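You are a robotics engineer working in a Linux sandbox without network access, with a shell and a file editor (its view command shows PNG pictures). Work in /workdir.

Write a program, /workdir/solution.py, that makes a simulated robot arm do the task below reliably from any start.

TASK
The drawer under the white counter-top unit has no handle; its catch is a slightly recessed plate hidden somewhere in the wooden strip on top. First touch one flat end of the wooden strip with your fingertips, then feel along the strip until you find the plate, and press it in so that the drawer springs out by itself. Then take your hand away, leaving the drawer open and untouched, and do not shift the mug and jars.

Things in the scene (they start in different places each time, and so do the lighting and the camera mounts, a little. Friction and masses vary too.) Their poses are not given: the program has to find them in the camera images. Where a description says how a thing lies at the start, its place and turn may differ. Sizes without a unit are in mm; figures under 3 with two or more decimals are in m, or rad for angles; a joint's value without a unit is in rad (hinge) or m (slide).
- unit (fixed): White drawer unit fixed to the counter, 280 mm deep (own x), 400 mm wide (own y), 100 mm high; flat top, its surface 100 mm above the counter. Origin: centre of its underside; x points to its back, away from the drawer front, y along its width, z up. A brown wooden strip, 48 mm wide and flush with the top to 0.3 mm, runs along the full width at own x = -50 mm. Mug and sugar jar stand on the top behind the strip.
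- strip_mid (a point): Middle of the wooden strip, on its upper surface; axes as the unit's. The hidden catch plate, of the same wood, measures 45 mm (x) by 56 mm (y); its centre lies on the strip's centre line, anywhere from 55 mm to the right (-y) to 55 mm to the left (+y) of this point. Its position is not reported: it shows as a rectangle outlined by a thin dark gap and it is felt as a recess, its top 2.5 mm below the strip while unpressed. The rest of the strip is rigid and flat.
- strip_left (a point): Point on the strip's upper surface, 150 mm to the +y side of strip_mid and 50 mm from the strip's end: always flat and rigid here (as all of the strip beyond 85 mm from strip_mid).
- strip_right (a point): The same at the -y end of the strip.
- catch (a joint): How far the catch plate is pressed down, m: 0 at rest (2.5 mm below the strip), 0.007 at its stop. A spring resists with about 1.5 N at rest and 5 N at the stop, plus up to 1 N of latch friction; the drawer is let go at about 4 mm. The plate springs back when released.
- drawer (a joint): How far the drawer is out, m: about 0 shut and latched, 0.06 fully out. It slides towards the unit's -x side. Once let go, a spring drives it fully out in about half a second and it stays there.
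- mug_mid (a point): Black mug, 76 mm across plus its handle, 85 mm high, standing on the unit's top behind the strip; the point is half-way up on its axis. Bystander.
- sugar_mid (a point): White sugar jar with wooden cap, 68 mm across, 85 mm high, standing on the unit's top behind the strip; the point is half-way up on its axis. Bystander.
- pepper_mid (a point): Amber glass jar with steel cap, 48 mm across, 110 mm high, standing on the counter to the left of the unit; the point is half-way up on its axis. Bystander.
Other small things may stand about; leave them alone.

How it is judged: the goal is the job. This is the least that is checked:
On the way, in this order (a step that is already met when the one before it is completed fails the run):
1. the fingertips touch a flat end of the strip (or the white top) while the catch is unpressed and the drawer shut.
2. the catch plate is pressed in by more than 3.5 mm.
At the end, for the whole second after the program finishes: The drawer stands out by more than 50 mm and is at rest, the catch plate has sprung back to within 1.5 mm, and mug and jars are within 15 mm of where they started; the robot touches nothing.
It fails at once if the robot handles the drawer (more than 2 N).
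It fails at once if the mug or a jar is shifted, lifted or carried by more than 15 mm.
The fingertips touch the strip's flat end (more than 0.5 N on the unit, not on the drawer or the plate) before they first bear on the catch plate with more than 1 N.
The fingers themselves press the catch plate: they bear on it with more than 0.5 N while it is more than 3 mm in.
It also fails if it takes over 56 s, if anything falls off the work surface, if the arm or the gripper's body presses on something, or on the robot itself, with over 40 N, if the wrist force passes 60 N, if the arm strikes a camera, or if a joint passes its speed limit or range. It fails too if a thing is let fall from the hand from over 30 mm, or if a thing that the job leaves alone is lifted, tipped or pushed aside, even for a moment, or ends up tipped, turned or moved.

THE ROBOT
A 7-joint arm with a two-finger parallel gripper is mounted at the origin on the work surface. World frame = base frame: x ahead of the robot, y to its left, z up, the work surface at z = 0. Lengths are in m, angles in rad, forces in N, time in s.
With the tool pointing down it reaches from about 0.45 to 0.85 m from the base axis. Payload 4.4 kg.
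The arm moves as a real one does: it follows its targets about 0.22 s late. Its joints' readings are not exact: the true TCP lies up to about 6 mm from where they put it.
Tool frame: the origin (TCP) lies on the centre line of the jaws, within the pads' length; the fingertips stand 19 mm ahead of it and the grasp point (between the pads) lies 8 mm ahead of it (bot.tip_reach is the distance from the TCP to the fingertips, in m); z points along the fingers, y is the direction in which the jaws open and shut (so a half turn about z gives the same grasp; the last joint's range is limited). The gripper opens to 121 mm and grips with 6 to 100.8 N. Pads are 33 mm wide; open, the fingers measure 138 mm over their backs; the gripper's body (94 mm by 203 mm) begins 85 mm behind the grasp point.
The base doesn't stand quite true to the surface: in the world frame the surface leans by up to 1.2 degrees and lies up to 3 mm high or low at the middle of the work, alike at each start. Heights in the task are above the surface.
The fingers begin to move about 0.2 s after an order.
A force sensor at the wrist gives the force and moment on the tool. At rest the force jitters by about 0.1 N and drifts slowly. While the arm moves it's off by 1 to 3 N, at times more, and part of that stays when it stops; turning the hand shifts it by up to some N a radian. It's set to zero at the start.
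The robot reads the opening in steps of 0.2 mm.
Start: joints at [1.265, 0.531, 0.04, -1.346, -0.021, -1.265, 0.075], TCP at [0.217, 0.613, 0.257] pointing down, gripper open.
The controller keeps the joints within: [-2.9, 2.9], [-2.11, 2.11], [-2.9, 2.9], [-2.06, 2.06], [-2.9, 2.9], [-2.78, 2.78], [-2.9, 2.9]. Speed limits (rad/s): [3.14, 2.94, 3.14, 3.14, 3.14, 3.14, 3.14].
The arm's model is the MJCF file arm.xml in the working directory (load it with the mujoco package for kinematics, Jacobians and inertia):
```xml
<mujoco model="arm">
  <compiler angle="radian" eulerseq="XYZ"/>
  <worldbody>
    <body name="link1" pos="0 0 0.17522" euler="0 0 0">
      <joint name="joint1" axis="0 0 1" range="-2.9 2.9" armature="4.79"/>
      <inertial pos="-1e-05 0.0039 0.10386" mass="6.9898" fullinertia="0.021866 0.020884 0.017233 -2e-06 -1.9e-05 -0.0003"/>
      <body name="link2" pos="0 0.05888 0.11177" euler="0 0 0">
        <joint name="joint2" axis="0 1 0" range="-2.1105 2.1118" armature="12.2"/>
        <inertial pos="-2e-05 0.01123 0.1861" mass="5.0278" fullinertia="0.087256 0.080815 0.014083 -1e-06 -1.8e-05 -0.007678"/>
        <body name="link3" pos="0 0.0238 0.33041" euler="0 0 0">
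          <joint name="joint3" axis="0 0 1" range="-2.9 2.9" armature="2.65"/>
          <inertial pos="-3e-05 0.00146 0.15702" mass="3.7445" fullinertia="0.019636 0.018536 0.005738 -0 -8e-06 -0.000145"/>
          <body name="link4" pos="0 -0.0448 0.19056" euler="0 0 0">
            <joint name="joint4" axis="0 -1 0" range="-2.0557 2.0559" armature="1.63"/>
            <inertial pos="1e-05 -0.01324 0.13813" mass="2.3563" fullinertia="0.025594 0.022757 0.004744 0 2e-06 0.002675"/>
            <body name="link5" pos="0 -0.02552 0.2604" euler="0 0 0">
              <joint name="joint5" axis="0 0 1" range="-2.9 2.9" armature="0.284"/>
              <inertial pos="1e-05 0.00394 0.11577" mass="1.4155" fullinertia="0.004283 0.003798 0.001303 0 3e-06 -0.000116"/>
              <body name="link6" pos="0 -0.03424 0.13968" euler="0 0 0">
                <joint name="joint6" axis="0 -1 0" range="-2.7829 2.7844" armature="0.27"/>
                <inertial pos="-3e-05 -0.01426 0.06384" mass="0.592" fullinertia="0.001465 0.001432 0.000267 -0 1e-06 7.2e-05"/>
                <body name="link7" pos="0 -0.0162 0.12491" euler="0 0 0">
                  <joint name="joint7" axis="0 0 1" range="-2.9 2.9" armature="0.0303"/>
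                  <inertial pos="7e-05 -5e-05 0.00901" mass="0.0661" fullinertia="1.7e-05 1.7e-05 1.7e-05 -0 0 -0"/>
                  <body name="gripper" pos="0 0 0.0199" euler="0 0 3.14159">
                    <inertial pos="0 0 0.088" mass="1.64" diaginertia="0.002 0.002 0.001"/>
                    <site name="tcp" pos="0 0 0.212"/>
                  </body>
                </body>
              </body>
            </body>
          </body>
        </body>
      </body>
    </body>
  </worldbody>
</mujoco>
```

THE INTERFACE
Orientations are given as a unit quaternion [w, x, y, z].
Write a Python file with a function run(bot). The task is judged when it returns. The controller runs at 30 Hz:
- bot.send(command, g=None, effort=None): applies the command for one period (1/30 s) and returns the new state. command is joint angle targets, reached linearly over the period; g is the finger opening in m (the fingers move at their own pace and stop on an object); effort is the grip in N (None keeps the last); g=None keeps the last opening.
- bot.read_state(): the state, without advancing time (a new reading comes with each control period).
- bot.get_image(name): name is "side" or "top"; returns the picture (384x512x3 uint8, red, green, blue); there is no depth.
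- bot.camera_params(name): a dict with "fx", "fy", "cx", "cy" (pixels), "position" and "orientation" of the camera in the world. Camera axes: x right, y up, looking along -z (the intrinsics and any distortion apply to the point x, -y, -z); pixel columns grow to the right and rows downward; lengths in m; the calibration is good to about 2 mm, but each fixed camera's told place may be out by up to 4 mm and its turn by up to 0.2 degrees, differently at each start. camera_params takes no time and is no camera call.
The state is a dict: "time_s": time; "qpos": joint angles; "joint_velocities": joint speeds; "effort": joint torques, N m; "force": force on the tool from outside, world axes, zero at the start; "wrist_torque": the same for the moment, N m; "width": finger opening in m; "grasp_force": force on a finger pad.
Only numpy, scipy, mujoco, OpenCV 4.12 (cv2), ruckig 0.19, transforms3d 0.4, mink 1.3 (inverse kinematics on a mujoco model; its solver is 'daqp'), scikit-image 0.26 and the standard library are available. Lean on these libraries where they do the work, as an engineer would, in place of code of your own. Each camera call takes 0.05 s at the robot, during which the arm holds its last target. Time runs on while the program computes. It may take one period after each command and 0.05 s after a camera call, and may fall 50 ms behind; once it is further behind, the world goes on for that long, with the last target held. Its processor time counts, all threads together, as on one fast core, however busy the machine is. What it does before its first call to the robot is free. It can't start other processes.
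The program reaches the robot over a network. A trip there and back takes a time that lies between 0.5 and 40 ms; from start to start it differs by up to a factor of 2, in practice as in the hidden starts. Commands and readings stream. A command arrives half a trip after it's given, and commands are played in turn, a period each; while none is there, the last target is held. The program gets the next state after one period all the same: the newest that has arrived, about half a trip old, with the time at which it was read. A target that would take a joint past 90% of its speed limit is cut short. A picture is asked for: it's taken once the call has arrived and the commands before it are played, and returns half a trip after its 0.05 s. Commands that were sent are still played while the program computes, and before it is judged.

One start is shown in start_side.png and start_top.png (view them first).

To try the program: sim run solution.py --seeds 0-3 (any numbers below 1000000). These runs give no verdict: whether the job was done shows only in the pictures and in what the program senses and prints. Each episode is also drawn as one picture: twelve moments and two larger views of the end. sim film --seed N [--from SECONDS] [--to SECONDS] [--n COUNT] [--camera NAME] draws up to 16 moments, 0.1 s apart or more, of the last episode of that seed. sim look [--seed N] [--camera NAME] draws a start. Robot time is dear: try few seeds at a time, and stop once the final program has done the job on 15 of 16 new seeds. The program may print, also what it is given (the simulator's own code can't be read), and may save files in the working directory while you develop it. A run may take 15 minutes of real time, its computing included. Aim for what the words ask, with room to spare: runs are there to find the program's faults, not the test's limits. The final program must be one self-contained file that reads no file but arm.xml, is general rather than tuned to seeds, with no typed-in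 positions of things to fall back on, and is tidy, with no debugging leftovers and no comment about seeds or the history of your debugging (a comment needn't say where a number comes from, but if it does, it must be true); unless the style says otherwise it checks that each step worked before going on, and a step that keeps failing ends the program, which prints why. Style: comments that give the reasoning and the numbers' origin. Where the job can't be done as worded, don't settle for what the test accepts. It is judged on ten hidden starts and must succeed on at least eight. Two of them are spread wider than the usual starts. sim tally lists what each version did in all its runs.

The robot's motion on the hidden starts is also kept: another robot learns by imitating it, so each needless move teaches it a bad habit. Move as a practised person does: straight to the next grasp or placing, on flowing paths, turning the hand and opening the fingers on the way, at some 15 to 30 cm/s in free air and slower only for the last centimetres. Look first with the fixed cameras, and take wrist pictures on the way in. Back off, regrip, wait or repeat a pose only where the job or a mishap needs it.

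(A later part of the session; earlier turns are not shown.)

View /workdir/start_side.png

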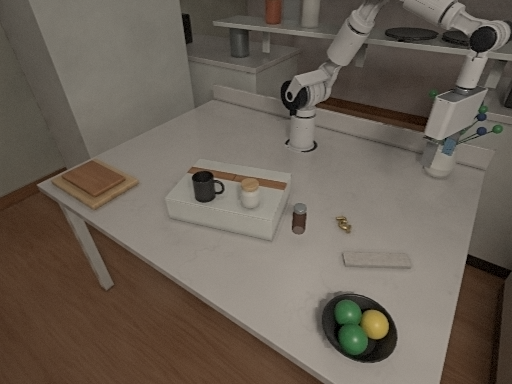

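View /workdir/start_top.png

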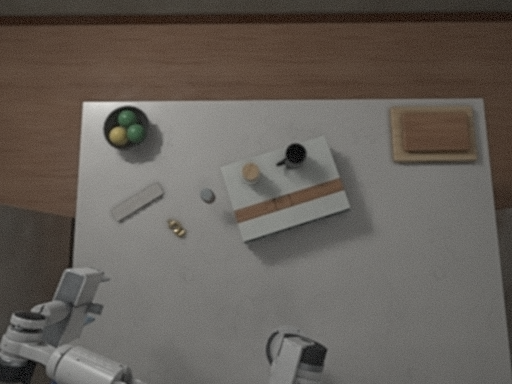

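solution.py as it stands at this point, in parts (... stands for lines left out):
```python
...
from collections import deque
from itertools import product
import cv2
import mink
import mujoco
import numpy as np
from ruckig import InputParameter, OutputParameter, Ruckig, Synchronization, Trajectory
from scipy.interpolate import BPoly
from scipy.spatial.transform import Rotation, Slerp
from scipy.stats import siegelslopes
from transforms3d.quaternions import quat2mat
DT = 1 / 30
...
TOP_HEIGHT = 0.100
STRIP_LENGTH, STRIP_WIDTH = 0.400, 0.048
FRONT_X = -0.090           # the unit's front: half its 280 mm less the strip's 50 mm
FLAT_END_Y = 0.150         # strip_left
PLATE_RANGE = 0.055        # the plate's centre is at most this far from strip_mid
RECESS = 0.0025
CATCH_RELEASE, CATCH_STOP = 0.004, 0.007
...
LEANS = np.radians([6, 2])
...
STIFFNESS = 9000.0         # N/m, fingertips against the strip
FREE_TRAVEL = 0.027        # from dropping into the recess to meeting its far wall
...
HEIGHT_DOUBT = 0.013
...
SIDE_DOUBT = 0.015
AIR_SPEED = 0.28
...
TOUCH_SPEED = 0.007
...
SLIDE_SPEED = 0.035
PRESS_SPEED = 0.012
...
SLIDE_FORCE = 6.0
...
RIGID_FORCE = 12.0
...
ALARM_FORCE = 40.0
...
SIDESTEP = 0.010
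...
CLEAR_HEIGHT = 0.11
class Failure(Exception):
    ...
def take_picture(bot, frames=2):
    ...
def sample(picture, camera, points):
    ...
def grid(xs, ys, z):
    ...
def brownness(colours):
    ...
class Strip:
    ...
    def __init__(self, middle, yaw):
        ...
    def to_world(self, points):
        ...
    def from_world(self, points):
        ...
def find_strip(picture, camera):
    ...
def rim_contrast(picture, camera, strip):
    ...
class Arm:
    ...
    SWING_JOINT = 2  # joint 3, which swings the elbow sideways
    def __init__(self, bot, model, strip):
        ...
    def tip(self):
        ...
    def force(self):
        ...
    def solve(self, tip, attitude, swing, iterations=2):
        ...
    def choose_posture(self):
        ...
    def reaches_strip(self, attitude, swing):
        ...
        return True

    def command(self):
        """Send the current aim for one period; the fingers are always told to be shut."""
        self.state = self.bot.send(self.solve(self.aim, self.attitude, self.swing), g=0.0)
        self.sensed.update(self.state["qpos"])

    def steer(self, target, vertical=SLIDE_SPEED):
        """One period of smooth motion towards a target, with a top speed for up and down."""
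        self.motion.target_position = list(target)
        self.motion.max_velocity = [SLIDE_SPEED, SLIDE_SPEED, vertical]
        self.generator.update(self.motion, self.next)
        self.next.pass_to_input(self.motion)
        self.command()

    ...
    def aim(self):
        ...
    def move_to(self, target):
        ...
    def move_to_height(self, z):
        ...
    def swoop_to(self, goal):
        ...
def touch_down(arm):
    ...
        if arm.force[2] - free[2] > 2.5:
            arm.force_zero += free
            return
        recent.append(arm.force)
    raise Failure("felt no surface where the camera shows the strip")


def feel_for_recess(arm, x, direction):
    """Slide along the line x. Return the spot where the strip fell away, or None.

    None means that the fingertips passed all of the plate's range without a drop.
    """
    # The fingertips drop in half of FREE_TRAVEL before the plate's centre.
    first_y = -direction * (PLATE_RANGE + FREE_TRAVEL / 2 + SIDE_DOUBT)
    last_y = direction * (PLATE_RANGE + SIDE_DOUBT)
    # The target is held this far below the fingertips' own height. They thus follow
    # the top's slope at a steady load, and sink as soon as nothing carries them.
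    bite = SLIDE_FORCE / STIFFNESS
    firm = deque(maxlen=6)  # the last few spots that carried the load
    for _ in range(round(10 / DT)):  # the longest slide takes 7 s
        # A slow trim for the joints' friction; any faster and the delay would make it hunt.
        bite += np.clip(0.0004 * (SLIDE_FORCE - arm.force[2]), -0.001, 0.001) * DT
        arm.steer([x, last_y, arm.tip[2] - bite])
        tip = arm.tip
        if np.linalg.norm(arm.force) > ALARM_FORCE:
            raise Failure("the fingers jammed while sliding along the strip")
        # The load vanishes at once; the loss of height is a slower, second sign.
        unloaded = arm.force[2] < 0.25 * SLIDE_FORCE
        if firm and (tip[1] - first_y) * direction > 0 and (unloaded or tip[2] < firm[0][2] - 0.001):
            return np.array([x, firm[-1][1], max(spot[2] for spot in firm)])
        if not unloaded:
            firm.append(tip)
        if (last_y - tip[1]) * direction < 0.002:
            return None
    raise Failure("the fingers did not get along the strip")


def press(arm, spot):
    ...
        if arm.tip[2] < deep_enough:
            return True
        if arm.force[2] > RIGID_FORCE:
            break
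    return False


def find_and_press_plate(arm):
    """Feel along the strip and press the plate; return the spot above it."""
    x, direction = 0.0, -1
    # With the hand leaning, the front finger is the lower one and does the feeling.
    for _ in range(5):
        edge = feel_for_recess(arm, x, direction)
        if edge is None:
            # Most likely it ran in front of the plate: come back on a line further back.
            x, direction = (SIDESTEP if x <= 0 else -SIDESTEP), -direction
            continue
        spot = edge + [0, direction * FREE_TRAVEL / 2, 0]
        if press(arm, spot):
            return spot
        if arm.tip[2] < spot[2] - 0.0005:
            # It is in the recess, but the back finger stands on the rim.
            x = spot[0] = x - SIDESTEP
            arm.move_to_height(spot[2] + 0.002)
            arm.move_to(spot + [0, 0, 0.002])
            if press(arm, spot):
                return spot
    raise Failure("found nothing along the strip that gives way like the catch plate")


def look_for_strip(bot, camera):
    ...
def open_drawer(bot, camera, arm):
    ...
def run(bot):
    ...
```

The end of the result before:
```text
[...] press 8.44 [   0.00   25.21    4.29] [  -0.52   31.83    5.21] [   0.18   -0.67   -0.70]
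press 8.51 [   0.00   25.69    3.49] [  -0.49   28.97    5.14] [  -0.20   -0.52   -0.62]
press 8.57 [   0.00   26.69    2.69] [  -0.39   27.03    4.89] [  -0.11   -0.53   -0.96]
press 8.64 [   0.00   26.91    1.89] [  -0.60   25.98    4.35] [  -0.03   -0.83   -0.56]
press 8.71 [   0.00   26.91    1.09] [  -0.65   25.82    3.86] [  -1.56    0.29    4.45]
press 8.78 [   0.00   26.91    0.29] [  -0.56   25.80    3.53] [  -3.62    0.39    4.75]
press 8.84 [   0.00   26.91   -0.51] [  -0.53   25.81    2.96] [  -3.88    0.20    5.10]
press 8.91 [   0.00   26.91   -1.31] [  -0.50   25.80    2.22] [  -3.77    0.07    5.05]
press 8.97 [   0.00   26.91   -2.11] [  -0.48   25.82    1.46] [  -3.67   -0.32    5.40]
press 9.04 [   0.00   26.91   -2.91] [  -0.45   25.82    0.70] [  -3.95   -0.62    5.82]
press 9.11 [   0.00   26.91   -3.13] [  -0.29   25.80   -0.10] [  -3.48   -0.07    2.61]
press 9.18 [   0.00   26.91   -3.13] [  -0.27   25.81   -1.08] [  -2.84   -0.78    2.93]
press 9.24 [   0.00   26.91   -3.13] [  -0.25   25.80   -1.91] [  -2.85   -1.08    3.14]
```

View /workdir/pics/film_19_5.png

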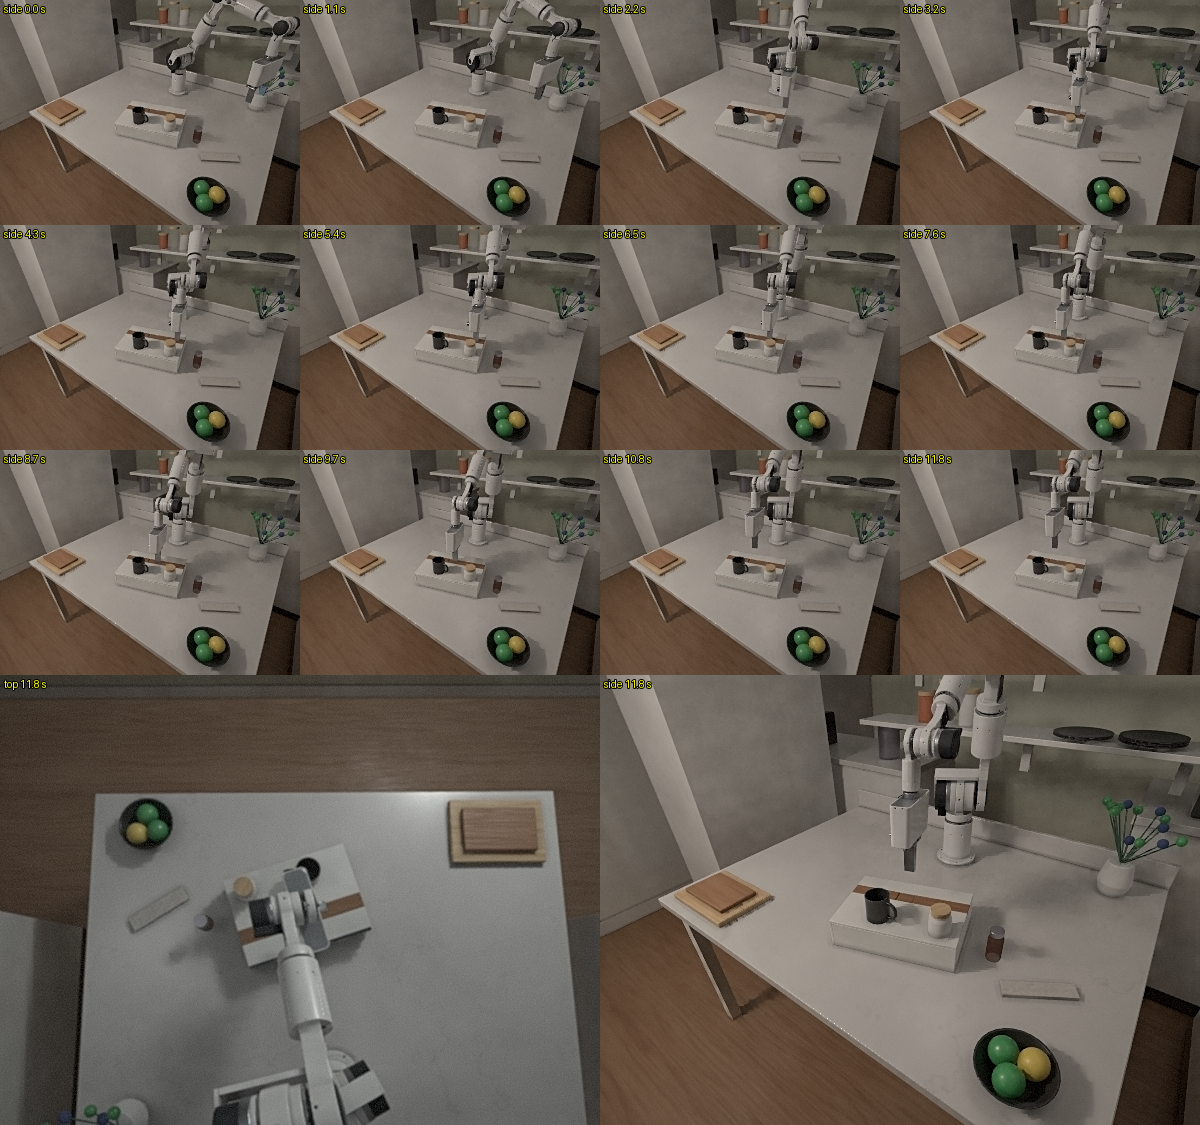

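```bash
cd /workdir; cat > ident.py <<'E'
import pickle,numpy as np,mujoco
from scipy.optimize import least_squares
from scipy.signal import lsim
np.set_printoptions(precision=2,suppress=True,linewidth=220)
m=mujoco.MjModel.from_xml_path('arm.xml');d=mujoco.MjData(m)
L=pickle.load(open('data/e1.pkl','rb'))['log']
t=np.array([s['time_s'] for s in L]);q=np.array([s['qpos'] for s in L]);qc=np.array([s['qc'] for s in L]);tau=np.array([s['effort'] for s in L]);ph=np.array([s['ph'] for s in L]);F=np.array([s['force'] for s in L])
tt=np.arange(t[0],t[-1],.002)
def filt(j,p):
    u=np.interp(tt-p[0],t,qc[:,j])-qc[0,j];return np.interp(t,tt,lsim(([1],[p[1],p[2],1]),u,tt-tt[0])[1])+qc[0,j]
sel=ph<=1
for j in (0,6):
    r=least_squares(lambda p:(filt(j,p)-q[:,j])[sel]*1e3,[.1,.004,.12],bounds=(1e-5,1));print(j,r.x.round(4).tolist(),np.std(r.fun))
p=r.x
e=np.stack([filt(j,p) for j in range(7)],1)-q
G=[];JF=[]
for k in range(len(t)):
    d.qpos[:]=q[k];mujoco.mj_forward(m,d);G.append(d.qfrc_bias.copy());J=np.zeros((3,7));mujoco.mj_jac(m,d,J,None,d.site_xpos[0]+.019*d.site_xmat[0].reshape(3,3)[:,2],m.nbody-1);JF.append(J.T@F[k])
G=np.array(G);JF=np.array(JF)
for k in range(90,len(t),4): print(ph[k],'%.2f'%t[k],e[k,:6]*1e3,(tau[k]-G[k])[:6],JF[k,:6])
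E
python ident.py
```

```text
0 [0.1467, 0.0, 0.0987] 0.44501025361988034
6 [0.0642, 0.0091, 0.1826] 0.10242725239504195
1 3.27 [ 0.65  0.35  0.15  0.63 -0.02 -0.  ] [ 0.09 -2.09 -1.34  0.99  0.45  0.35] [-0.03 -0.01 -0.02  0.05 -0.01  0.03]
1 3.41 [-0.26  0.62 -0.14  0.37  0.04  0.07] [-1.    0.79 -1.61  1.13  0.45  0.4 ] [ 0.01  0.15  0.02 -0.32  0.   -0.18]
1 3.54 [-0.71  0.84 -0.23  0.24  0.04  0.09] [-1.65  2.62 -1.77  1.17  0.45  0.43] [ 0.2   0.1   0.2  -0.21  0.09 -0.15]
1 3.67 [-0.66  0.68 -0.17  0.15  0.03  0.07] [-1.72  2.87 -1.78  1.21  0.47  0.42] [ 0.29  0.14  0.29 -0.25  0.13 -0.18]
1 3.81 [-0.42  0.38 -0.1   0.08  0.01  0.03] [-1.72  2.84 -1.82  1.22  0.45  0.44] [ 0.16  0.28  0.21 -0.36  0.09 -0.19]
2 3.94 [-0.19  0.18 -0.06  0.04  0.01  0.02] [-1.67  2.88 -1.82  1.23  0.45  0.43] [ 0.25  0.22  0.27 -0.3   0.12 -0.18]
2 4.08 [-0.07  0.12 -0.01 -0.03  0.01  0.05] [-1.71  3.38 -1.79  1.02  0.46  0.45] [ 0.23  0.05  0.21 -0.21  0.1  -0.17]
2 4.21 [-0.01  0.09 -0.   -0.42  0.01  0.01] [-1.72  3.28 -1.79 -0.01  0.46  0.44] [ 0.19  0.08  0.19 -0.17  0.09 -0.12]
2 4.34 [ 0.01  0.    0.   -1.02 -0.01 -0.02] [-1.73  2.99 -1.78 -1.75  0.47  0.42] [ 0.16  0.23  0.2  -0.27  0.08 -0.14]
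2 4.47 [ 0.02 -0.03  0.01 -0.99  0.   -0.03] [-1.73  3.05 -1.79 -1.88  0.47  0.43] [ 0.28  0.19  0.32 -0.11  0.14 -0.05]
2 4.61 [ 0.01 -0.04  0.   -0.47 -0.    0.  ] [-1.71  2.98 -1.78 -1.79  0.47  0.44] [ 0.17  0.07  0.16 -0.16  0.08 -0.12]
2 4.74 [ 0.01 -0.03 -0.   -0.22 -0.   -0.02] [-1.69  2.98 -1.78 -1.81  0.46  0.42] [ 0.09  0.04  0.07 -0.16  0.03 -0.12]
2 4.88 [ 0.01 -0.02 -0.   -0.11 -0.01 -0.02] [-1.68  3.01 -1.78 -1.81  0.47  0.44] [ 0.02  0.13  0.04 -0.2   0.01 -0.1 ]
2 5.01 [ 0.02 -0.01 -0.01 -0.05 -0.01 -0.02] [-1.65  3.   -1.8  -1.84  0.46  0.43] [ 0.06  0.14  0.09 -0.17  0.03 -0.08]
2 5.14 [ 0.02 -0.01  0.01 -0.01 -0.01 -0.02] [-1.64  3.   -1.78 -1.83  0.48  0.43] [ 0.04  0.3   0.1  -0.37  0.03 -0.17]
2 5.28 [ 0.02 -0.01 -0.   -0.01 -0.01 -0.02] [-1.61  3.   -1.79 -1.81  0.46  0.43] [-0.04  0.06 -0.04 -0.2  -0.02 -0.12]
2 5.41 [ 0.03 -0.01  0.01  0.   -0.   -0.02] [-1.6   3.01 -1.81 -1.83  0.45  0.43] [ 0.19  0.09  0.2  -0.15  0.09 -0.11]
2 5.54 [ 0.02 -0.    0.    0.   -0.   -0.01] [-1.57  3.01 -1.81 -1.81  0.47  0.42] [-0.02  0.07 -0.01 -0.11 -0.01 -0.05]
2 5.67 [ 0.02 -0.01 -0.01 -0.   -0.   -0.01] [-1.56  3.03 -1.81 -1.84  0.46  0.44] [ 0.02 -0.07  0.    0.05  0.01  0.01]
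2 5.81 [ 0.01 -0.   -0.01  0.   -0.01 -0.02] [-1.54  3.01 -1.79 -1.83  0.46  0.42] [ 0.18  0.03  0.18  0.    0.09 -0.02]
2 5.94 [ 0.01 -0.01  0.    0.01 -0.   -0.02] [-1.56  3.02 -1.83 -1.82  0.46  0.43] [0.04 0.03 0.05 0.   0.02 0.  ]
2 6.08 [ 0.   -0.   -0.    0.   -0.   -0.02] [-1.55  3.   -1.8  -1.82  0.44  0.42] [ 0.15 -0.    0.14 -0.03  0.07 -0.05]
2 6.21 [ 0.   -0.01 -0.    0.01  0.   -0.02] [-1.52  3.01 -1.81 -1.84  0.47  0.4 ] [ 0.07  0.1   0.09 -0.09  0.04 -0.05]
2 6.34 [-0.   -0.01 -0.    0.   -0.   -0.01] [-1.53  3.02 -1.82 -1.81  0.46  0.42] [ 0.12  0.08  0.14 -0.01  0.06  0.  ]
2 6.47 [-0.   -0.01 -0.01  0.   -0.01 -0.02] [-1.53  3.02 -1.82 -1.82  0.46  0.45] [ 0.26 -0.1   0.22  0.04  0.11 -0.04]
3 6.61 [-0.03  0.59  0.3  -0.58 -0.02  1.11] [-1.55  7.7  -1.09 -3.28  0.45  1.22] [ 1.01 -4.42 -0.55  1.3   0.03 -0.74]
3 6.74 [-0.04  1.17  0.55 -0.98 -0.06  2.  ] [-1.54  9.46 -0.82 -3.62  0.43  1.61] [ 1.48 -6.64 -0.86  1.91  0.03 -1.13]
3 6.88 [-0.04  1.45  0.63 -1.1  -0.07  2.31] [-1.56  9.87 -0.78 -3.71  0.45  1.75] [ 1.49 -7.1  -1.03  1.94 -0.02 -1.27]
3 7.01 [-0.05  1.54  0.65 -1.13 -0.06  2.41] [-1.57  9.98 -0.74 -3.76  0.45  1.79] [ 1.53 -7.33 -1.06  2.05 -0.02 -1.28]
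3 7.14 [-0.04  1.57  0.65 -1.15 -0.06  2.45] [-1.56 10.   -0.74 -3.76  0.44  1.78] [ 1.56 -7.37 -1.04  2.08 -0.   -1.28]
4 7.28 [-0.05  1.56  0.64 -1.15 -0.07  2.44] [-1.56  9.96 -0.75 -3.74  0.43  1.78] [ 1.62 -7.29 -0.96  2.03  0.03 -1.29]
4 7.41 [-0.04  1.35  0.65 -1.   -0.2   2.12] [-1.56  8.02 -0.73 -3.34  0.32  1.54] [ 1.57 -7.33 -1.04  1.96 -0.01 -1.34]
4 7.54 [-0.05  0.86  0.65 -0.65 -0.57  1.34] [-1.57  5.09 -0.74 -2.65  0.11  1.04] [ 1.75 -7.42 -0.87  2.15  0.08 -1.27]
4 7.67 [-0.04  0.22  0.65 -0.22 -1.    0.37] [-1.54  2.35 -0.73 -1.85 -0.16  0.52] [ 1.52 -7.05 -0.95  2.13  0.01 -1.12]
4 7.81 [-0.02 -0.34  0.64  0.29 -1.48 -0.67] [-1.56 -0.11 -0.75 -1.04 -0.44 -0.07] [ 0.95 -4.13 -0.48  1.36  0.04 -0.59]
4 7.94 [-0.03 -0.85  0.61  0.74 -1.83 -1.55] [-1.53 -2.23 -0.67 -0.29 -0.66 -0.53] [ 0.96 -2.25  0.22  1.09  0.25 -0.14]
4 8.07 [ 0.   -1.06  0.62  1.05 -1.01 -1.43] [-1.56 -4.32 -0.13  0.82 -0.41 -0.73] [ 0.32 -0.14  0.29  0.27  0.14  0.1 ]
4 8.21 [ 0.   -0.8   0.61  1.02 -0.34 -0.59] [-1.54 -4.28  0.42  1.3  -0.44 -0.66] [ 0.24 -0.1   0.2   0.04  0.1  -0.04]
4 8.34 [-0.   -0.36  0.62  0.49 -0.19 -0.33] [-1.55 -4.01  0.97  1.14 -0.42 -0.65] [ 0.17 -0.18  0.1   0.06  0.06 -0.05]
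4 8.47 [ 0.   -0.09  0.61  0.25 -0.03  0.04] [-1.55 -3.56  1.54  1.17 -0.37 -0.48] [ 0.12 -0.11  0.07  0.04  0.04 -0.03]
4 8.61 [-0.01  0.17  0.62  0.05  0.17  0.48] [-1.55 -2.21  2.1   0.98 -0.25 -0.16] [ 0.11 -0.07  0.08 -0.02  0.04 -0.05]
5 8.92 [-0.24  0.59  0.12 -0.67  0.58  0.79] [-1.54  2.71  1.98  0.04  0.26  0.42] [ 0.13 -0.05  0.1  -0.02  0.05 -0.05]
5 9.05 [-0.66  0.13 -0.02 -1.7   0.67  0.62] [-2.99 -0.9   1.77 -2.72  0.5   0.39] [ 0.14 -0.09  0.11  0.01  0.06 -0.05]
5 9.18 [-0.81 -0.7  -0.51 -2.17 -1.34 -0.11] [-5.16 -2.09  0.12 -5.53 -0.93  0.18] [ 3.44 -4.11  2.19  3.16  1.28  0.32]
5 9.32 [-1.03 -0.16 -1.07 -1.95 -1.59 -0.95] [-5.09 -0.63 -0.59 -5.42 -1.1  -0.36] [ 3.23 -3.88  2.16  3.7   1.24  0.81]
5 9.45 [-0.76  0.1  -1.06 -1.59 -1.52 -0.85] [-4.69 -0.58 -0.6  -5.19 -1.06 -0.29] [ 3.06 -3.65  2.05  3.39  1.17  0.69]
5 9.58 [-0.64  0.14 -1.06 -1.4  -1.51 -0.74] [-4.69 -0.59 -0.81 -5.23 -1.2  -0.3 ] [ 3.01 -3.65  2.01  3.42  1.15  0.72]
5 9.72 [-0.53  0.13 -1.05 -1.2  -1.51 -0.63] [-4.72 -0.54 -1.11 -5.24 -1.33 -0.3 ] [ 2.86 -3.44  1.92  3.15  1.1   0.62]
5 9.85 [-0.43  0.11 -1.06 -0.98 -1.52 -0.53] [-4.77 -0.57 -1.5  -5.27 -1.49 -0.28] [ 3.03 -3.92  1.98  3.66  1.15  0.79]
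5 9.98 [-0.32  0.09 -1.07 -0.76 -1.5  -0.41] [-4.76 -0.58 -1.9  -5.26 -1.71 -0.29] [ 3.1  -3.62  2.11  3.25  1.2   0.59]
5 10.12 [-0.22  0.07 -1.06 -0.49 -1.04 -0.24] [-4.73 -0.71 -2.55 -5.15 -1.63 -0.26] [ 3.06 -3.62  2.13  3.58  1.2   0.81]
5 10.25 [-0.08  0.05 -1.04 -0.21 -0.56 -0.13] [-4.69 -0.73 -3.5  -5.1  -1.62 -0.23] [ 3.04 -3.54  2.08  3.13  1.17  0.53]
5 10.38 [ 0.03  0.01 -0.93  0.02 -0.21  0.01] [-4.58 -1.06 -3.81 -4.79 -1.53 -0.14] [ 2.71 -3.04  1.91  2.8   1.06  0.51]
5 10.52 [ 0.24 -0.11 -0.22  0.41  0.25  0.25] [-3.87 -1.81 -3.17 -4.09 -1.32  0.02] [ 2.23 -2.44  1.58  2.23  0.88  0.39]
5 10.65 [ 0.39 -0.19  0.13  0.58  0.45  0.3 ] [-3.41 -2.37 -2.91 -3.57 -1.11  0.11] [ 1.57 -2.13  1.02  1.96  0.59  0.41]
5 10.78 [ 0.42 -0.19  0.23  0.58  0.58  0.3 ] [-3.07 -2.85 -2.67 -3.19 -0.89  0.2 ] [ 1.23 -1.5   0.81  1.11  0.46  0.08]
5 10.92 [ 0.39 -0.18  0.24  0.53  0.76  0.24] [-2.81 -3.18 -2.45 -2.88 -0.56  0.25] [ 1.05 -1.1   0.78  1.1   0.42  0.23]
5 11.05 [ 0.31 -0.12  0.25  0.41  0.99  0.18] [-2.7  -3.31 -2.25 -2.73 -0.15  0.29] [ 0.99 -0.95  0.77  1.03  0.41  0.24]
5 11.18 [ 0.19 -0.04  0.25  0.22  1.06  0.08] [-2.78 -3.2  -2.01 -2.87  0.08  0.25] [ 1.15 -0.82  0.93  0.7   0.48  0.03]
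5 11.32 [ 0.    0.06  0.25 -0.06  0.31 -0.08] [-3.28 -2.68 -1.82 -3.29 -0.11  0.21] [ 1.37 -1.41  0.98  1.07  0.53  0.06]
5 11.45 [-0.19  0.17  0.22 -0.31 -0.17 -0.19] [-3.83 -2.09 -1.6  -3.85 -0.32  0.1 ] [ 1.98 -1.96  1.48  1.76  0.79  0.25]
5 11.58 [-0.28  0.23  0.22 -0.42 -0.33 -0.25] [-4.18 -1.57 -1.4  -4.25 -0.44  0.03] [ 2.43 -2.57  1.78  2.33  0.96  0.37]
5 11.72 [-0.15  0.15  0.24 -0.16 -0.08 -0.16] [-3.65 -2.11 -1.17 -3.83 -0.35  0.04] [ 1.76 -2.19  1.22  2.08  0.68  0.42]
5 11.85 [-0.08  0.1   0.22 -0.15 -0.25 -0.09] [-4.13 -1.63 -0.97 -4.24 -0.51  0.02] [ 2.21 -2.67  1.54  2.34  0.86  0.37]
5 11.98 [ 0.04  0.04  0.23  0.06  0.02 -0.01] [-3.72 -2.03 -0.79 -3.83 -0.41  0.07] [ 1.7  -2.07  1.21  2.04  0.67  0.45]
5 12.12 [ 0.64 -0.38  0.28  1.23  0.34  0.67] [-1.56 -5.03 -0.55 -1.4  -0.21  0.52] [ 0.07  0.04  0.09 -0.03  0.04 -0.02]
5 12.25 [ 0.72 -0.38  0.28  0.81  0.67  0.27] [-1.86 -4.41 -0.3  -1.93  0.16  0.41] [ 0.38 -0.01  0.38  0.01  0.17 -0.05]
5 12.38 [ 0.44 -0.15  0.28  0.38  0.95  0.12] [-1.96 -4.16 -0.03 -1.94  0.48  0.42] [ 0.33 -0.04  0.29 -0.13  0.14 -0.15]
5 12.52 [ 0.21 -0.04  0.28  0.2   0.5   0.06] [-2.04 -4.28  0.18 -1.9   0.45  0.45] [0.34 0.07 0.38 0.06 0.17 0.01]
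5 12.65 [ 0.09 -0.    0.28  0.12  0.26  0.01] [-2.02 -4.34  0.44 -1.89  0.45  0.43] [ 0.25 -0.08  0.23  0.11  0.11  0.01]
5 12.78 [ 0.05 -0.01  0.28  0.08  0.14 -0.01] [-2.03 -4.34  0.7  -1.91  0.47  0.43] [ 0.31 -0.07  0.29  0.01  0.14 -0.07]
5 12.92 [ 0.05  0.01  0.28  0.06  0.07 -0.01] [-2.   -4.34  0.94 -1.9   0.46  0.42] [-0.03  0.06 -0.02 -0.1  -0.01 -0.04]
5 13.05 [-1.29  0.35 -1.6  -1.27 -3.88 -0.31] [-8.11 -1.65 -3.64 -4.95 -2.21  0.24] [ 6.18 -2.86  5.67  3.23  2.73  0.25]
6 13.18 [-2.94  0.87 -3.91 -2.53 -7.03 -0.57] [-11.29   0.76  -7.11  -6.81  -3.94   0.1 ] [10.21 -4.69  9.39  5.23  4.51  0.33]
6 13.32 [-3.94  1.4  -5.08 -3.31 -8.39 -0.51] [-12.57   2.48  -7.96  -7.66  -4.44   0.13] [11.24 -5.8  10.14  5.94  4.91  0.28]
6 13.45 [-3.36  2.28 -4.1  -3.29 -5.59  0.11] [-9.91  6.23 -6.09 -7.34 -2.79  0.45] [ 9.08 -9.29  6.59  5.71  3.54 -0.68]
7 13.75 [-3.71  1.89 -4.1  -3.34 -6.01 -0.2 ] [-10.7    5.12  -6.09  -7.71  -2.9    0.53] [ 9.11 -9.41  6.6   5.88  3.55 -0.6 ]
7 13.88 [-3.59  0.78 -4.06 -2.41 -6.97 -2.18] [-9.76 -1.24 -6.1  -5.62 -3.37 -0.51] [ 6.64 -5.89  5.14  4.04  2.68 -0.28]
7 14.02 [-0.91 -0.89 -1.55  1.24 -1.06 -2.31] [-0.77 -9.67 -1.22  2.25 -0.37 -0.76] [-0.1   0.4  -0.02 -0.5  -0.03 -0.2 ]
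7 14.15 [ 0.57 -0.43 -0.22  1.83 -0.45 -0.85] [-1.32 -5.58 -1.66  1.47 -0.46 -0.74] [ 0.36  0.2   0.41 -0.23  0.18 -0.15]
7 14.28 [ 0.91  0.32 -0.19  0.63 -0.18 -0.35] [ 0.06 -4.08 -1.93  1.12 -0.46 -0.75] [ 0.06  0.07  0.07 -0.08  0.03 -0.04]
7 14.42 [ 1.22  0.4  -0.2   0.24 -0.05 -0.09] [ 2.13 -4.33 -2.11  1.23 -0.46 -0.72] [0.03 0.07 0.05 0.02 0.02 0.03]
7 14.55 [ 1.41  0.27 -0.1   0.08  0.01  0.04] [ 3.37 -4.5  -1.86  1.24 -0.46 -0.72] [ 0.01  0.18  0.05 -0.18  0.02 -0.07]
7 14.68 [0.96 0.19 0.08 0.   0.05 0.1 ] [ 3.12 -4.45 -1.82  1.25 -0.46 -0.7 ] [ 0.19  0.2   0.23 -0.2   0.11 -0.09]
8 14.82 [ 0.43  0.18  0.08 -0.09  0.07  0.2 ] [ 3.   -3.87 -1.75  1.12 -0.46 -0.68] [ 0.13 -0.06  0.09 -0.11  0.06 -0.12]
8 14.95 [ 0.09  0.91  0.08 -0.55  0.21  0.41] [ 2.91  0.52 -1.66  0.39 -0.4  -0.64] [ 0.04 -0.1   0.   -0.02  0.01 -0.06]
8 15.08 [-0.02  0.33  0.08 -0.09  0.01  0.07] [ 3.01 -3.09 -1.59  1.01 -0.44 -0.65] [ 0.19 -0.    0.16 -0.16  0.09 -0.14]
8 15.22 [-0.02 -0.33  0.08  0.17 -0.05 -0.05] [ 3.08 -4.58 -1.5   1.2  -0.45 -0.67] [ 0.03  0.1   0.04 -0.18  0.02 -0.09]
```

```bash
cd /workdir; sed -i '$d' ident.py; cat >> ident.py <<'E'
ef=np.stack([np.interp(tt,t,e[:,j]) for j in range(7)],1);sel=(ph>=1)&(ph<=6)
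for j in range(7):
    def mod(p):
        I=0;o=np.empty(len(tt));x=ef[:,j]
        for k in range(0,len(tt),4):
            I=min(max(I+p[2]*x[k]*.008,-p[3]),p[3]);o[k:k+4]=I
        return np.interp(t,tt,p[0]*x+p[1]*np.gradient(x,.002)+o)+p[4]
    k0=[2300,3900,1000,1600,420,550,100][j]
    r=least_squares(lambda p:(mod(p)-(tau-G)[:,j])[sel],[k0,k0*.05,k0*5,[2,4,2,2,.5,.5,.3][j],0],x_scale=[k0,k0*.05,k0*5,1,1],diff_step=1e-3);print(j,r.x,np.std(r.fun).round(2))
E
python ident.py
```

```text
0 [0.1467, 0.0, 0.0987] 0.44501025361988034
6 [0.0642, 0.0091, 0.1826] 0.10242725239504195
0 [1663.28  217.   5121.74    2.27   -2.23] 0.34
1 [ 3056.24   172.39 14615.47     3.36    -0.42] 1.42
2 [ 813.14   27.24 4887.34    0.82   -1.55] 1.0
3 [1108.98   63.18 4509.46    2.04   -1.61] 1.15
4 [ 389.58    8.95 1054.76    0.73   -0.19] 0.21
5 [ 491.42   18.18 2404.83    0.32    0.18] 0.14
6 [293.05 -11.38 102.61   2.29  -0.15] 0.07
```

```bash
cd /workdir; cat > twin.py <<'E'
"""Rough stand-in for the arm and strip, fitted to my own logs, for tuning the touch logic."""
import numpy as np,mujoco,sys,importlib,collections
from multiprocessing import Pool
S=importlib.import_module('solution')
base=open('arm.xml').read();Q0=np.array([1.265,0.531,0.04,-1.346,-0.021,-1.265,0.075])
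KP=np.array([2300,4450,1660,1690,420,550,150.]);KD=np.array([230,330,110,110,18,25,4.]);FR=np.array([1.6,3.7,1.9,1.55,.45,.57,.3])
class Bot:
    tip_reach=.019
    def __init__(s,mid,yaw,py,mu,dz,slope,dx,dy,bias,fade,fr,seed,net=.01):
        s.rng=np.random.default_rng(seed);s.bias=bias;s.fade=fade;s.net=net
        c,n=np.cos(yaw),np.sin(yaw);o=np.array(mid)+dx*np.array([c,n])+dy*np.array([-n,c])
        def box(x0,x1,y0,y1): return f'<geom type="box" pos="{(x0+x1)/2} {(y0+y1)/2} -.02" size="{(x1-x0)/2} {(y1-y0)/2} .02" contype="0" conaffinity="1"/>'
        unit=f'<body pos="{o[0]} {o[1]} {.1+dz}" euler="0 0 {yaw}"><body euler="{slope} 0 0">'+box(-.09,-.0235,-.2,.2)+box(.0235,.19,-.2,.2)+box(-.0235,.0235,-.2,py-.029)+box(-.0235,.0235,py+.029,.2)+f'<body pos="0 {py} -.0075"><joint name="c" type="slide" axis="0 0 -1" range="0 .007" stiffness="500" springref="-.003" damping="5" frictionloss=".7" armature=".1" solreflimit=".004 1"/><geom type="box" size=".0225 .028 .005" mass=".02" contype="0" conaffinity="1"/></body></body></body>'
        x=base.replace('<worldbody>',f'<option timestep=".002" gravity="0 0 0" integrator="implicitfast" cone="elliptic" impratio="10"/><default><geom friction="{mu}" solref=".005 1"/></default><worldbody>').replace('</worldbody>',unit+'</worldbody>').replace('<site name="tcp"','<geom type="box" pos="0 0 .211" size=".0155 .0085 .02" contype="1" conaffinity="0"/><site name="tcp"')
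        s.m=m=mujoco.MjModel.from_xml_string(x);s.d=mujoco.MjData(m);m.dof_frictionloss[:7]=FR*fr;m.dof_damping[:7]=KD;m.dof_solref[:7]=[.004,1];m.dof_solimp[:7,:2]=.99
        s.fr=fr;s.d.qpos[:7]=Q0;s.r=Q0.copy();s.rv=np.zeros(7);s.I=np.zeros(7);s.last=Q0.copy();s.buf=collections.deque([Q0]*int((.045+2*net)/.002));s.g=m.body('gripper').id
        s.F=np.zeros(3);s.peak=0;s.catch=0;s.b=np.zeros(3);s.Fs=np.zeros(3);s.bdir=s.rng.normal(size=3);s.bdir/=np.linalg.norm(s.bdir)
    def read_state(s): return dict(qpos=s.d.qpos[:7].copy(),force=s.F+s.b+s.rng.normal(0,.13,3),time_s=s.d.time)
    def send(s,q,g=None):
        d=s.d
        for k in range(17):
            s.buf.append(s.last+(q-s.last)*(k+1)/17);u=s.buf.popleft()
            s.rv+=(u-s.r-.1826*s.rv)/.0091*.002;s.r+=s.rv*.002;e=s.r-d.qpos[:7]
            gain=min(max((s.fade-np.linalg.norm(s.F))/(s.fade-3),0),1)
            s.I=np.clip(s.I+6*KP*e*.002*gain,-2.5*FR,2.5*FR);d.qfrc_applied[:7]=KP*e+KD*s.rv+s.I+d.qfrc_bias[:7]
            mujoco.mj_step(s.m,d);mujoco.mj_rnePostConstraint(s.m,d);s.F+=.15*(d.cfrc_ext[s.g,3:]-s.F)
            s.peak=max(s.peak,np.linalg.norm(s.F));s.catch=max(s.catch,d.qpos[7])
        s.b+=.05*(s.bias*s.bdir*np.tanh(np.linalg.norm(d.qvel[:7])/.1)-s.b);s.last=q.copy();return s.read_state()
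def trial(p,verbose=False):
    b=Bot(**p);a=S.Arm(b,mujoco.MjModel.from_xml_path('arm.xml'),S.Strip(p['mid'],p['yaw']));oc=a.command;ph=[]
    def cmd():
        oc();f=sys._getframe(2).f_code.co_name
        if not ph or ph[-1]!=f: ph.append(f)
        if verbose and f not in('trial',): print(f[:6],'%.2f'%b.d.time,(a.aim*1e3).round(2),(a.tip*1e3).round(2),a.force.round(1))
    a.command=cmd;err=''
    try:
        a.swoop_to(np.array([0,.15,S.HEIGHT_DOUBT]));S.touch_down(a);spot=S.find_and_press_plate(a);a.move_to_height(.03)
    except S.Failure as e: err=str(e);spot=np.zeros(3)
    return dict(ok=b.catch>.0045 and not err,peak=round(b.peak,1),catch=round(b.catch*1e3,1),presses=ph.count('press'),off=round((spot[1]-p['py']-p['dy'])*1e3,1),t=round(b.d.time,1),err=err)
def rnd(i,**k):
    r=np.random.default_rng(i);U=r.uniform
    return dict(dict(mid=[U(.46,.66),U(-.12,.12)],yaw=U(-.4,.4),py=U(-.055,.055),mu=U(.6,1.3),dz=U(-.004,.008),slope=U(-.02,.02),dx=U(-.008,.008),dy=U(-.008,.008),bias=U(0,2.5),fade=r.choice([9,12,20]),fr=U(.8,1.3),seed=i,net=U(0,.02)),**k)
if __name__=='__main__':
    n=int(sys.argv[1]);kw=eval(sys.argv[2]) if len(sys.argv)>2 else {}
    P=[rnd(i,**kw) for i in range(n)];R=Pool(4).map(trial,P)
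    for p,r in zip(P,R):
        if (not r['ok'] or (r['presses']>1 and not kw) or r['peak']>30): print(p['seed'],'yaw %.2f mu %.2f bias %.1f'%(p['yaw'],p['mu'],p['bias']),{k:(v if isinstance(v,str) else float(v)) for k,v in r.items()})
    A=lambda k:np.array([r[k] for r in R if r['ok']])
    print('ok',sum(r['ok'] for r in R),'/',n,'extra presses',(A('presses')>1).sum(),'peak',np.percentile(A('peak'),[50,90,100]),'off',np.percentile(A('off'),[0,50,100]),'catch',np.percentile(A('catch'),[0,50,100]),'t',np.percentile(A('t'),[50,100]))
E
export OMP_NUM_THREADS=1; time python twin.py 40; python -c "
import twin,numpy as np
np.set_printoptions(suppress=True)
print(twin.trial(twin.rnd(0,mid=[.493,.097],yaw=.3,py=-.015,mu=1.15,dz=.0003,slope=-.009,dx=0,dy=0,bias=0,fade=12,fr=1),True))" | awk 'NR>45 && NR%3==0'
```

```text
0 yaw -0.37 mu 1.17 bias 2.3 {'ok': 1.0, 'peak': 36.6, 'catch': 6.0, 'presses': 3.0, 'off': -1.1, 't': 12.4, 'err': ''}
2 yaw 0.25 mu 1.02 bias 1.6 {'ok': 0.0, 'peak': 40.8, 'catch': 0.0, 'presses': 0.0, 'off': 48.5, 't': 5.0, 'err': 'the fingers jammed while sliding along the strip'}
3 yaw 0.24 mu 0.67 bias 0.3 {'ok': 0.0, 'peak': 41.2, 'catch': 0.0, 'presses': 0.0, 'off': -12.8, 't': 5.2, 'err': 'the fingers jammed while sliding along the strip'}
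4 yaw 0.38 mu 1.03 bias 1.4 {'ok': 1.0, 'peak': 38.6, 'catch': 5.7, 'presses': 2.0, 'off': 0.0, 't': 12.1, 'err': ''}
5 yaw 0.01 mu 0.64 bias 2.5 {'ok': 1.0, 'peak': 30.6, 'catch': 6.1, 'presses': 3.0, 'off': -0.3, 't': 12.0, 'err': ''}
6 yaw -0.10 mu 1.29 bias 0.3 {'ok': 1.0, 'peak': 32.6, 'catch': 5.9, 'presses': 2.0, 'off': 0.0, 't': 11.3, 'err': ''}
7 yaw 0.22 mu 0.81 bias 1.2 {'ok': 1.0, 'peak': 38.1, 'catch': 6.8, 'presses': 3.0, 'off': 0.5, 't': 11.4, 'err': ''}
8 yaw -0.15 mu 1.21 bias 1.2 {'ok': 1.0, 'peak': 34.1, 'catch': 6.1, 'presses': 2.0, 'off': -1.1, 't': 10.1, 'err': ''}
9 yaw 0.08 mu 1.10 bias 1.1 {'ok': 1.0, 'peak': 36.7, 'catch': 5.6, 'presses': 2.0, 'off': 3.7, 't': 9.2, 'err': ''}
10 yaw 0.26 mu 0.96 bias 2.4 {'ok': 1.0, 'peak': 39.3, 'catch': 5.9, 'presses': 3.0, 'off': 0.1, 't': 13.0, 'err': ''}
11 yaw 0.08 mu 0.70 bias 1.6 {'ok': 0.0, 'peak': 40.4, 'catch': 0.0, 'presses': 3.0, 'off': 44.7, 't': 10.2, 'err': 'the fingers jammed while sliding along the strip'}
13 yaw 0.25 mu 0.65 bias 2.5 {'ok': 1.0, 'peak': 35.1, 'catch': 5.8, 'presses': 4.0, 'off': -0.1, 't': 11.7, 'err': ''}
14 yaw 0.16 mu 1.05 bias 1.4 {'ok': 1.0, 'peak': 35.7, 'catch': 5.8, 'presses': 1.0, 'off': 0.3, 't': 9.5, 'err': ''}
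15 yaw -0.12 mu 1.00 bias 2.4 {'ok': 1.0, 'peak': 25.8, 'catch': 5.8, 'presses': 2.0, 'off': -0.2, 't': 13.0, 'err': ''}
17 yaw 0.05 mu 0.75 bias 0.0 {'ok': 1.0, 'peak': 34.0, 'catch': 6.0, 'presses': 2.0, 'off': -0.3, 't': 11.8, 'err': ''}
18 yaw -0.18 mu 1.28 bias 0.3 {'ok': 1.0, 'peak': 34.2, 'catch': 5.9, 'presses': 3.0, 'off': 8.5, 't': 12.3, 'err': ''}
20 yaw -0.30 mu 0.89 bias 1.1 {'ok': 1.0, 'peak': 29.3, 'catch': 6.7, 'presses': 3.0, 'off': -0.5, 't': 12.3, 'err': ''}
21 yaw 0.17 mu 1.04 bias 1.7 {'ok': 0.0, 'peak': 40.7, 'catch': 0.0, 'presses': 2.0, 'off': 37.9, 't': 8.6, 'err': 'the fingers jammed while sliding along the strip'}
22 yaw -0.33 mu 0.92 bias 1.4 {'ok': 1.0, 'peak': 29.1, 'catch': 5.8, 'presses': 2.0, 'off': -1.0, 't': 9.7, 'err': ''}
23 yaw -0.30 mu 1.06 bias 1.2 {'ok': 1.0, 'peak': 30.2, 'catch': 6.4, 'presses': 2.0, 'off': 0.2, 't': 11.7, 'err': ''}
24 yaw 0.06 mu 0.99 bias 2.1 {'ok': 0.0, 'peak': 43.3, 'catch': 0.0, 'presses': 2.0, 'off': -4.6, 't': 9.3, 'err': 'the fingers jammed while sliding along the strip'}
25 yaw -0.23 mu 0.60 bias 0.6 {'ok': 0.0, 'peak': 40.5, 'catch': 0.0, 'presses': 2.0, 'off': 20.6, 't': 9.9, 'err': 'the fingers jammed while sliding along the strip'}
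28 yaw 0.21 mu 0.64 bias 2.0 {'ok': 0.0, 'peak': 40.1, 'catch': 0.0, 'presses': 1.0, 'off': 50.9, 't': 7.9, 'err': 'the fingers jammed while sliding along the strip'}
29 yaw 0.02 mu 0.69 bias 0.6 {'ok': 0.0, 'peak': 44.4, 'catch': 0.0, 'presses': 1.0, 'off': 33.5, 't': 8.1, 'err': 'the fingers jammed while sliding along the strip'}
31 yaw 0.14 mu 1.07 bias 0.8 {'ok': 0.0, 'peak': 41.6, 'catch': 0.0, 'presses': 0.0, 'off': -4.6, 't': 6.8, 'err': 'the fingers jammed while sliding along the strip'}
32 yaw -0.10 mu 1.08 bias 1.1 {'ok': 1.0, 'peak': 32.5, 'catch': 5.7, 'presses': 2.0, 'off': 0.2, 't': 9.8, 'err': ''}
33 yaw 0.33 mu 1.01 bias 1.3 {'ok': 0.0, 'peak': 44.4, 'catch': 0.0, 'presses': 0.0, 'off': 31.8, 't': 5.1, 'err': 'the fingers jammed while sliding along the strip'}
35 yaw 0.35 mu 0.67 bias 2.3 {'ok': 0.0, 'peak': 42.5, 'catch': 0.0, 'presses': 0.0, 'off': -54.1, 't': 6.0, 'err': 'the fingers jammed while sliding along the strip'}
36 yaw 0.32 mu 1.08 bias 0.4 {'ok': 0.0, 'peak': 41.9, 'catch': 0.0, 'presses': 0.0, 'off': 14.7, 't': 5.0, 'err': 'the fingers jammed while sliding along the strip'}
38 yaw 0.18 mu 1.25 bias 1.2 {'ok': 0.0, 'peak': 40.7, 'catch': 0.0, 'presses': 0.0, 'off': -13.8, 't': 5.9, 'err': 'the fingers jammed while sliding along the strip'}
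39 yaw -0.29 mu 1.01 bias 1.7 {'ok': 1.0, 'peak': 26.0, 'catch': 6.5, 'presses': 2.0, 'off': 0.9, 't': 11.3, 'err': ''}
ok 27 / 40 extra presses 17 peak [30.2  37.26 39.3 ] off [-1.1  0.   8.5] catch [5.5 5.9 6.9] t [11.4 13. ]
touch_ 4.11 [  0.  150.    1.8] [  0.   149.99   3.56] [-0.  -0.1 -0.1]
touch_ 4.22 [  0.  150.    1.1] [  0.   149.99   2.86] [-0.   0.1  0.1]
touch_ 4.32 [  0.  150.    0.4] [  0.   149.99   2.16] [-0.1 -0.  -0.1]
touch_ 4.42 [  0.  150.   -0.3] [  0.   149.99   1.46] [-0.1  0.1  0. ]
touch_ 4.52 [  0. 150.  -1.] [  0.   149.99   0.76] [-0.1  0.3 -0.2]
touch_ 4.62 [  0.  150.   -1.7] [  0.   149.99   0.06] [ 0.1 -0.1 -0.4]
feel_f 4.73 [  0.   149.71  -1.2 ] [  0.01 149.99  -0.02] [-5.1  2.6 21.3]
feel_f 4.83 [  0.   147.08  -0.52] [  0.01 149.99  -0.02] [-6.6  2.5 23.2]
feel_f 4.93 [  0.   143.59  -0.42] [  0.01 149.98  -0.01] [-7.   6.1 29.8]
feel_f 5.03 [  0.   140.09  -0.29] [  0.04 149.97   0.03] [-9.1 12.5 25.3]
feel_f 5.13 [  0.   136.59  -0.13] [  0.05 149.96   0.09] [-8.5 19.7 23.3]
feel_f 5.24 [  0.   133.09   0.02] [  0.05 149.91   0.15] [-7.5 22.8 20.5]
feel_f 5.34 [  0.   129.59   0.18] [  0.48 146.65   0.19] [-3.8 15.  12.9]
feel_f 5.44 [  0.   126.09   0.31] [  0.74 142.55   0.22] [-3.3 13.8 12. ]
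feel_f 5.54 [  0.   122.59   0.42] [  0.79 137.85   0.23] [-1.9  9.4  8.3]
feel_f 5.64 [  0.   119.09   0.53] [  0.74 133.46   0.26] [-3.8 19.2 16.8]
feel_f 5.75 [  0.   115.59   0.64] [  0.59 128.69   0.26] [-0.8  4.4  3.7]
feel_f 5.85 [  0.   112.09   0.7 ] [  0.42 124.28   0.29] [-2.7 15.8 13.5]
feel_f 5.95 [  0.   108.59   0.73] [  0.14 119.16   0.29] [-2.9 19.7 16.8]
feel_f 6.05 [  0.   105.09   0.78] [ -0.09 114.46   0.31] [-0.3  1.5  1.1]
feel_f 6.15 [  0.   101.59   0.74] [ -0.38 109.78   0.32] [-1.3  9.1  7.9]
feel_f 6.26 [ 0.   98.09  0.72] [ -0.47 105.53   0.37] [-0.   0.  -0.3]
feel_f 6.36 [ 0.   94.59  0.74] [ -0.25 101.85   0.57] [-0.   0.1  0.2]
feel_f 6.46 [ 0.   91.09  0.87] [-0.03 98.84  0.77] [-0.2  0.   0.2]
feel_f 6.56 [ 0.   87.59  0.9 ] [ 0.02 95.67  0.87] [-0.   0.1 -0. ]
feel_f 6.66 [ 0.   84.09  0.88] [ 0.02 92.35  0.93] [-0.1  0.1 -0.2]
feel_f 6.77 [ 0.   80.59  0.79] [ 0.02 89.13  0.93] [-0.2 -0.  -0. ]
feel_f 6.87 [ 0.   77.09  0.65] [ 0.02 85.85  0.88] [-0.1  0.1 -0. ]
feel_f 6.97 [ 0.   73.59  0.49] [ 0.02 82.4   0.8 ] [0.1 0.3 0.2]
press 7.07 [ 0.   70.96 -0.43] [ 0.02 78.89  0.69] [-0.3  0.1  0.1]
feel_f 7.17 [ 0.   71.17 -1.4 ] [ 0.05 77.34  0.68] [-5.7 10.7 16.5]
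feel_f 7.28 [ 0.   72.13  0.19] [ 0.05 77.34  0.73] [-10.3  16.8  32.3]
feel_f 7.38 [ 0.   70.38  0.31] [ 0.04 77.34  0.75] [-9.6 16.4 28.9]
feel_f 7.48 [ 0.   66.92  0.42] [ 0.03 77.34  0.75] [-8.5 16.7 24.1]
feel_f 7.58 [ 0.   63.42  0.53] [ 0.03 77.34  0.77] [-7.7 21.  24.7]
feel_f 7.68 [ 0.   59.92  0.67] [ 0.03 77.33  0.82] [-8.  28.4 26.8]

real	0m2.337s
user	0m6.965s
sys	0m0.112s
```

```bash
cd /workdir; python - <<'E'
s=open('solution.py').read()
def rep(a,b):
    global s
    assert s.count(a)==1,a
    s=s.replace(a,b)
a=s.index('def feel_for_recess');b=s.index('def find_and_press_plate')
s=s[:a]+'''PAR=dict(P=.5,I=.00015,bite=.0004,ease=.0008,easeF=8,drop=.0004,gate=1,Fd=6,slowun=.5)
def ease_off(arm):
    """Take most of the load off the fingertips without leaving the surface."""
    spot = np.append(arm.aim[:2], arm.tip[2])
    for step in range(round(1.5 / DT)):
        arm.steer(spot + [0, 0, PAR['ease'] + 0.001 * step * DT])
        if step * DT > 0.25 and arm.force[2] < PAR['easeF']:
            return
    raise Failure("could not take the load off the fingertips")


def feel_for_recess(arm, x, direction):
    first_y = -direction * (PLATE_RANGE + FREE_TRAVEL / 2 + SIDE_DOUBT)
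    last_y = direction * (PLATE_RANGE + SIDE_DOUBT)
    ease_off(arm)
    bite = PAR['bite'];Fd=PAR['Fd']
    firm = deque([arm.tip], maxlen=6)  # the last few spots that carried the load
    for _ in range(round(15 / DT)):
        tip, load = arm.tip, arm.force[2]
        unloaded = load < 0.35 * Fd
        if not unloaded:
            firm.append(tip)
        level = np.median(firm, axis=0)[2]
        drop = level - tip[2]
        if (tip[1] - first_y) * direction > 0 and drop > (PAR['drop'] if unloaded else 0.001):
            return np.array([x, firm[-1][1], level])
        if (last_y - tip[1]) * direction < 0.002:
            return None
        if np.linalg.norm(arm.force) > ALARM_FORCE:
            break
        excess = load - Fd
        bite -= PAR['I'] * np.clip(excess, -6, 6) * DT
        pace = np.interp(load, [0,2,12, 20], [PAR['slowun'],1,1, 1-.9*PAR['gate']])
        arm.steer([x, last_y, min(tip[2], firm[-1][2]) - bite + PAR['P'] * excess / STIFFNESS], level=pace*SLIDE_SPEED)
    raise Failure("the fingers jammed while sliding along the strip")


def press(arm, spot):
    """Press at a spot on the strip's surface; True if it gave way as the catch does."""
    # The arm yields 0.5 mm to the spring, so this ends 1 mm short of the plate's stop.
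    target = spot - [0, 0, RECESS + CATCH_STOP - 0.0005]
    for _ in range(round(3 / DT)):
        depth = spot[2] - arm.tip[2]
        if depth > RECESS + CATCH_RELEASE + 0.001:
            return True
        if arm.force[2] > (RIGID_FORCE if depth > RECESS / 2 else SLIDE_FORCE):
            break
        # Gently, until the fingertips are surely below the strip's rigid surface.
        arm.steer(target, vertical=PRESS_SPEED if depth > RECESS / 2 else TOUCH_SPEED)
    return False


'''+s[b:]
rep("def steer(self, target, vertical=SLIDE_SPEED):","def steer(self, target, level=SLIDE_SPEED, vertical=SLIDE_SPEED):")
rep("[SLIDE_SPEED, SLIDE_SPEED, vertical]","[level, level, vertical]")
open('solution.py','w').write(s)
E
cat > tune.py <<'E'
import twin,numpy as np,sys
from multiprocessing import Pool
B=dict(twin.S.PAR)
def f(a):
    twin.S.PAR.update(B,**a[1]);return twin.trial(twin.rnd(a[0]))
with Pool(4) as P:
  for v in eval(sys.argv[1]):
    R=P.map(f,[(i,v) for i in range(120)]);A=lambda k:np.array([r[k] for r in R if r['ok']])
    print(v,'ok',sum(r['ok'] for r in R),'extra',(A('presses')>1).sum(),'peak',np.percentile(A('peak'),[50,90,100]).round(0),'off',np.percentile(A('off'),[0,5,50,95,100]).round(0),'t',np.percentile(A('t'),[50,100]).round(1))
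E
export OMP_NUM_THREADS=1; python tune.py "[{},dict(P=0.),dict(P=.25),dict(P=.8),dict(I=0),dict(I=.00007),dict(I=.0003),dict(bite=0),dict(bite=.0008),dict(ease=.0003),dict(ease=.0013),dict(easeF=12),dict(easeF=4),dict(drop=.0003),dict(drop=.0006),dict(gate=0),dict(Fd=8),dict(slowun=1)]"
```

```text
{} ok 119 extra 0 peak [26. 33. 38.] off [-1. -1.  0.  3.  8.] t [12.3 17.6]
{'P': 0.0} ok 107 extra 2 peak [27. 35. 38.] off [-1. -0.  0. 10. 16.] t [12.5 21. ]
{'P': 0.25} ok 119 extra 2 peak [26. 31. 41.] off [-1. -0.  0.  4. 10.] t [12.4 26.2]
{'P': 0.8} ok 118 extra 0 peak [26. 34. 40.] off [-1. -0.  0.  5.  8.] t [12.6 19.5]
{'I': 0} ok 116 extra 0 peak [29. 34. 39.] off [-1. -1. -0.  3.  6.] t [12.8 21.6]
{'I': 7e-05} ok 120 extra 0 peak [27. 32. 38.] off [-1. -0.  0.  4. 10.] t [12.4 17.9]
{'I': 0.0003} ok 119 extra 0 peak [26. 35. 39.] off [-1. -0.  0.  3.  7.] t [12.4 18.1]
{'bite': 0} ok 120 extra 0 peak [25. 31. 36.] off [-1. -0.  0.  7. 12.] t [12.3 17. ]
{'bite': 0.0008} ok 119 extra 0 peak [27. 34. 40.] off [-1. -1.  0.  5. 11.] t [12.5 17.5]
{'ease': 0.0003} ok 120 extra 0 peak [26. 32. 37.] off [-1. -0.  0.  6. 11.] t [12.4 17.2]
{'ease': 0.0013} ok 120 extra 0 peak [26. 33. 40.] off [-1. -1.  0.  3.  8.] t [12.5 17.5]
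{'easeF': 12} ok 120 extra 0 peak [25. 33. 38.] off [-1. -1.  0.  5.  9.] t [12.2 17.6]
{'easeF': 4} ok 119 extra 0 peak [26. 34. 39.] off [-1. -0.  0.  4.  8.] t [12.6 18.1]
{'drop': 0.0003} ok 119 extra 0 peak [26. 33. 38.] off [-1. -1.  0.  3.  8.] t [12.3 17.6]
{'drop': 0.0006} ok 119 extra 0 peak [26. 33. 38.] off [-1. -1.  0.  3.  8.] t [12.5 17.7]
{'gate': 0} ok 117 extra 0 peak [27. 33. 42.] off [-1. -0.  0.  7. 14.] t [11.8 14.3]
{'Fd': 8} ok 120 extra 0 peak [28. 34. 40.] off [-1. -0.  0.  5. 10.] t [12.6 17.8]
{'slowun': 1} ok 112 extra 0 peak [26. 35. 40.] off [-1. -0.  0.  6. 10.] t [11.9 14.8]
```

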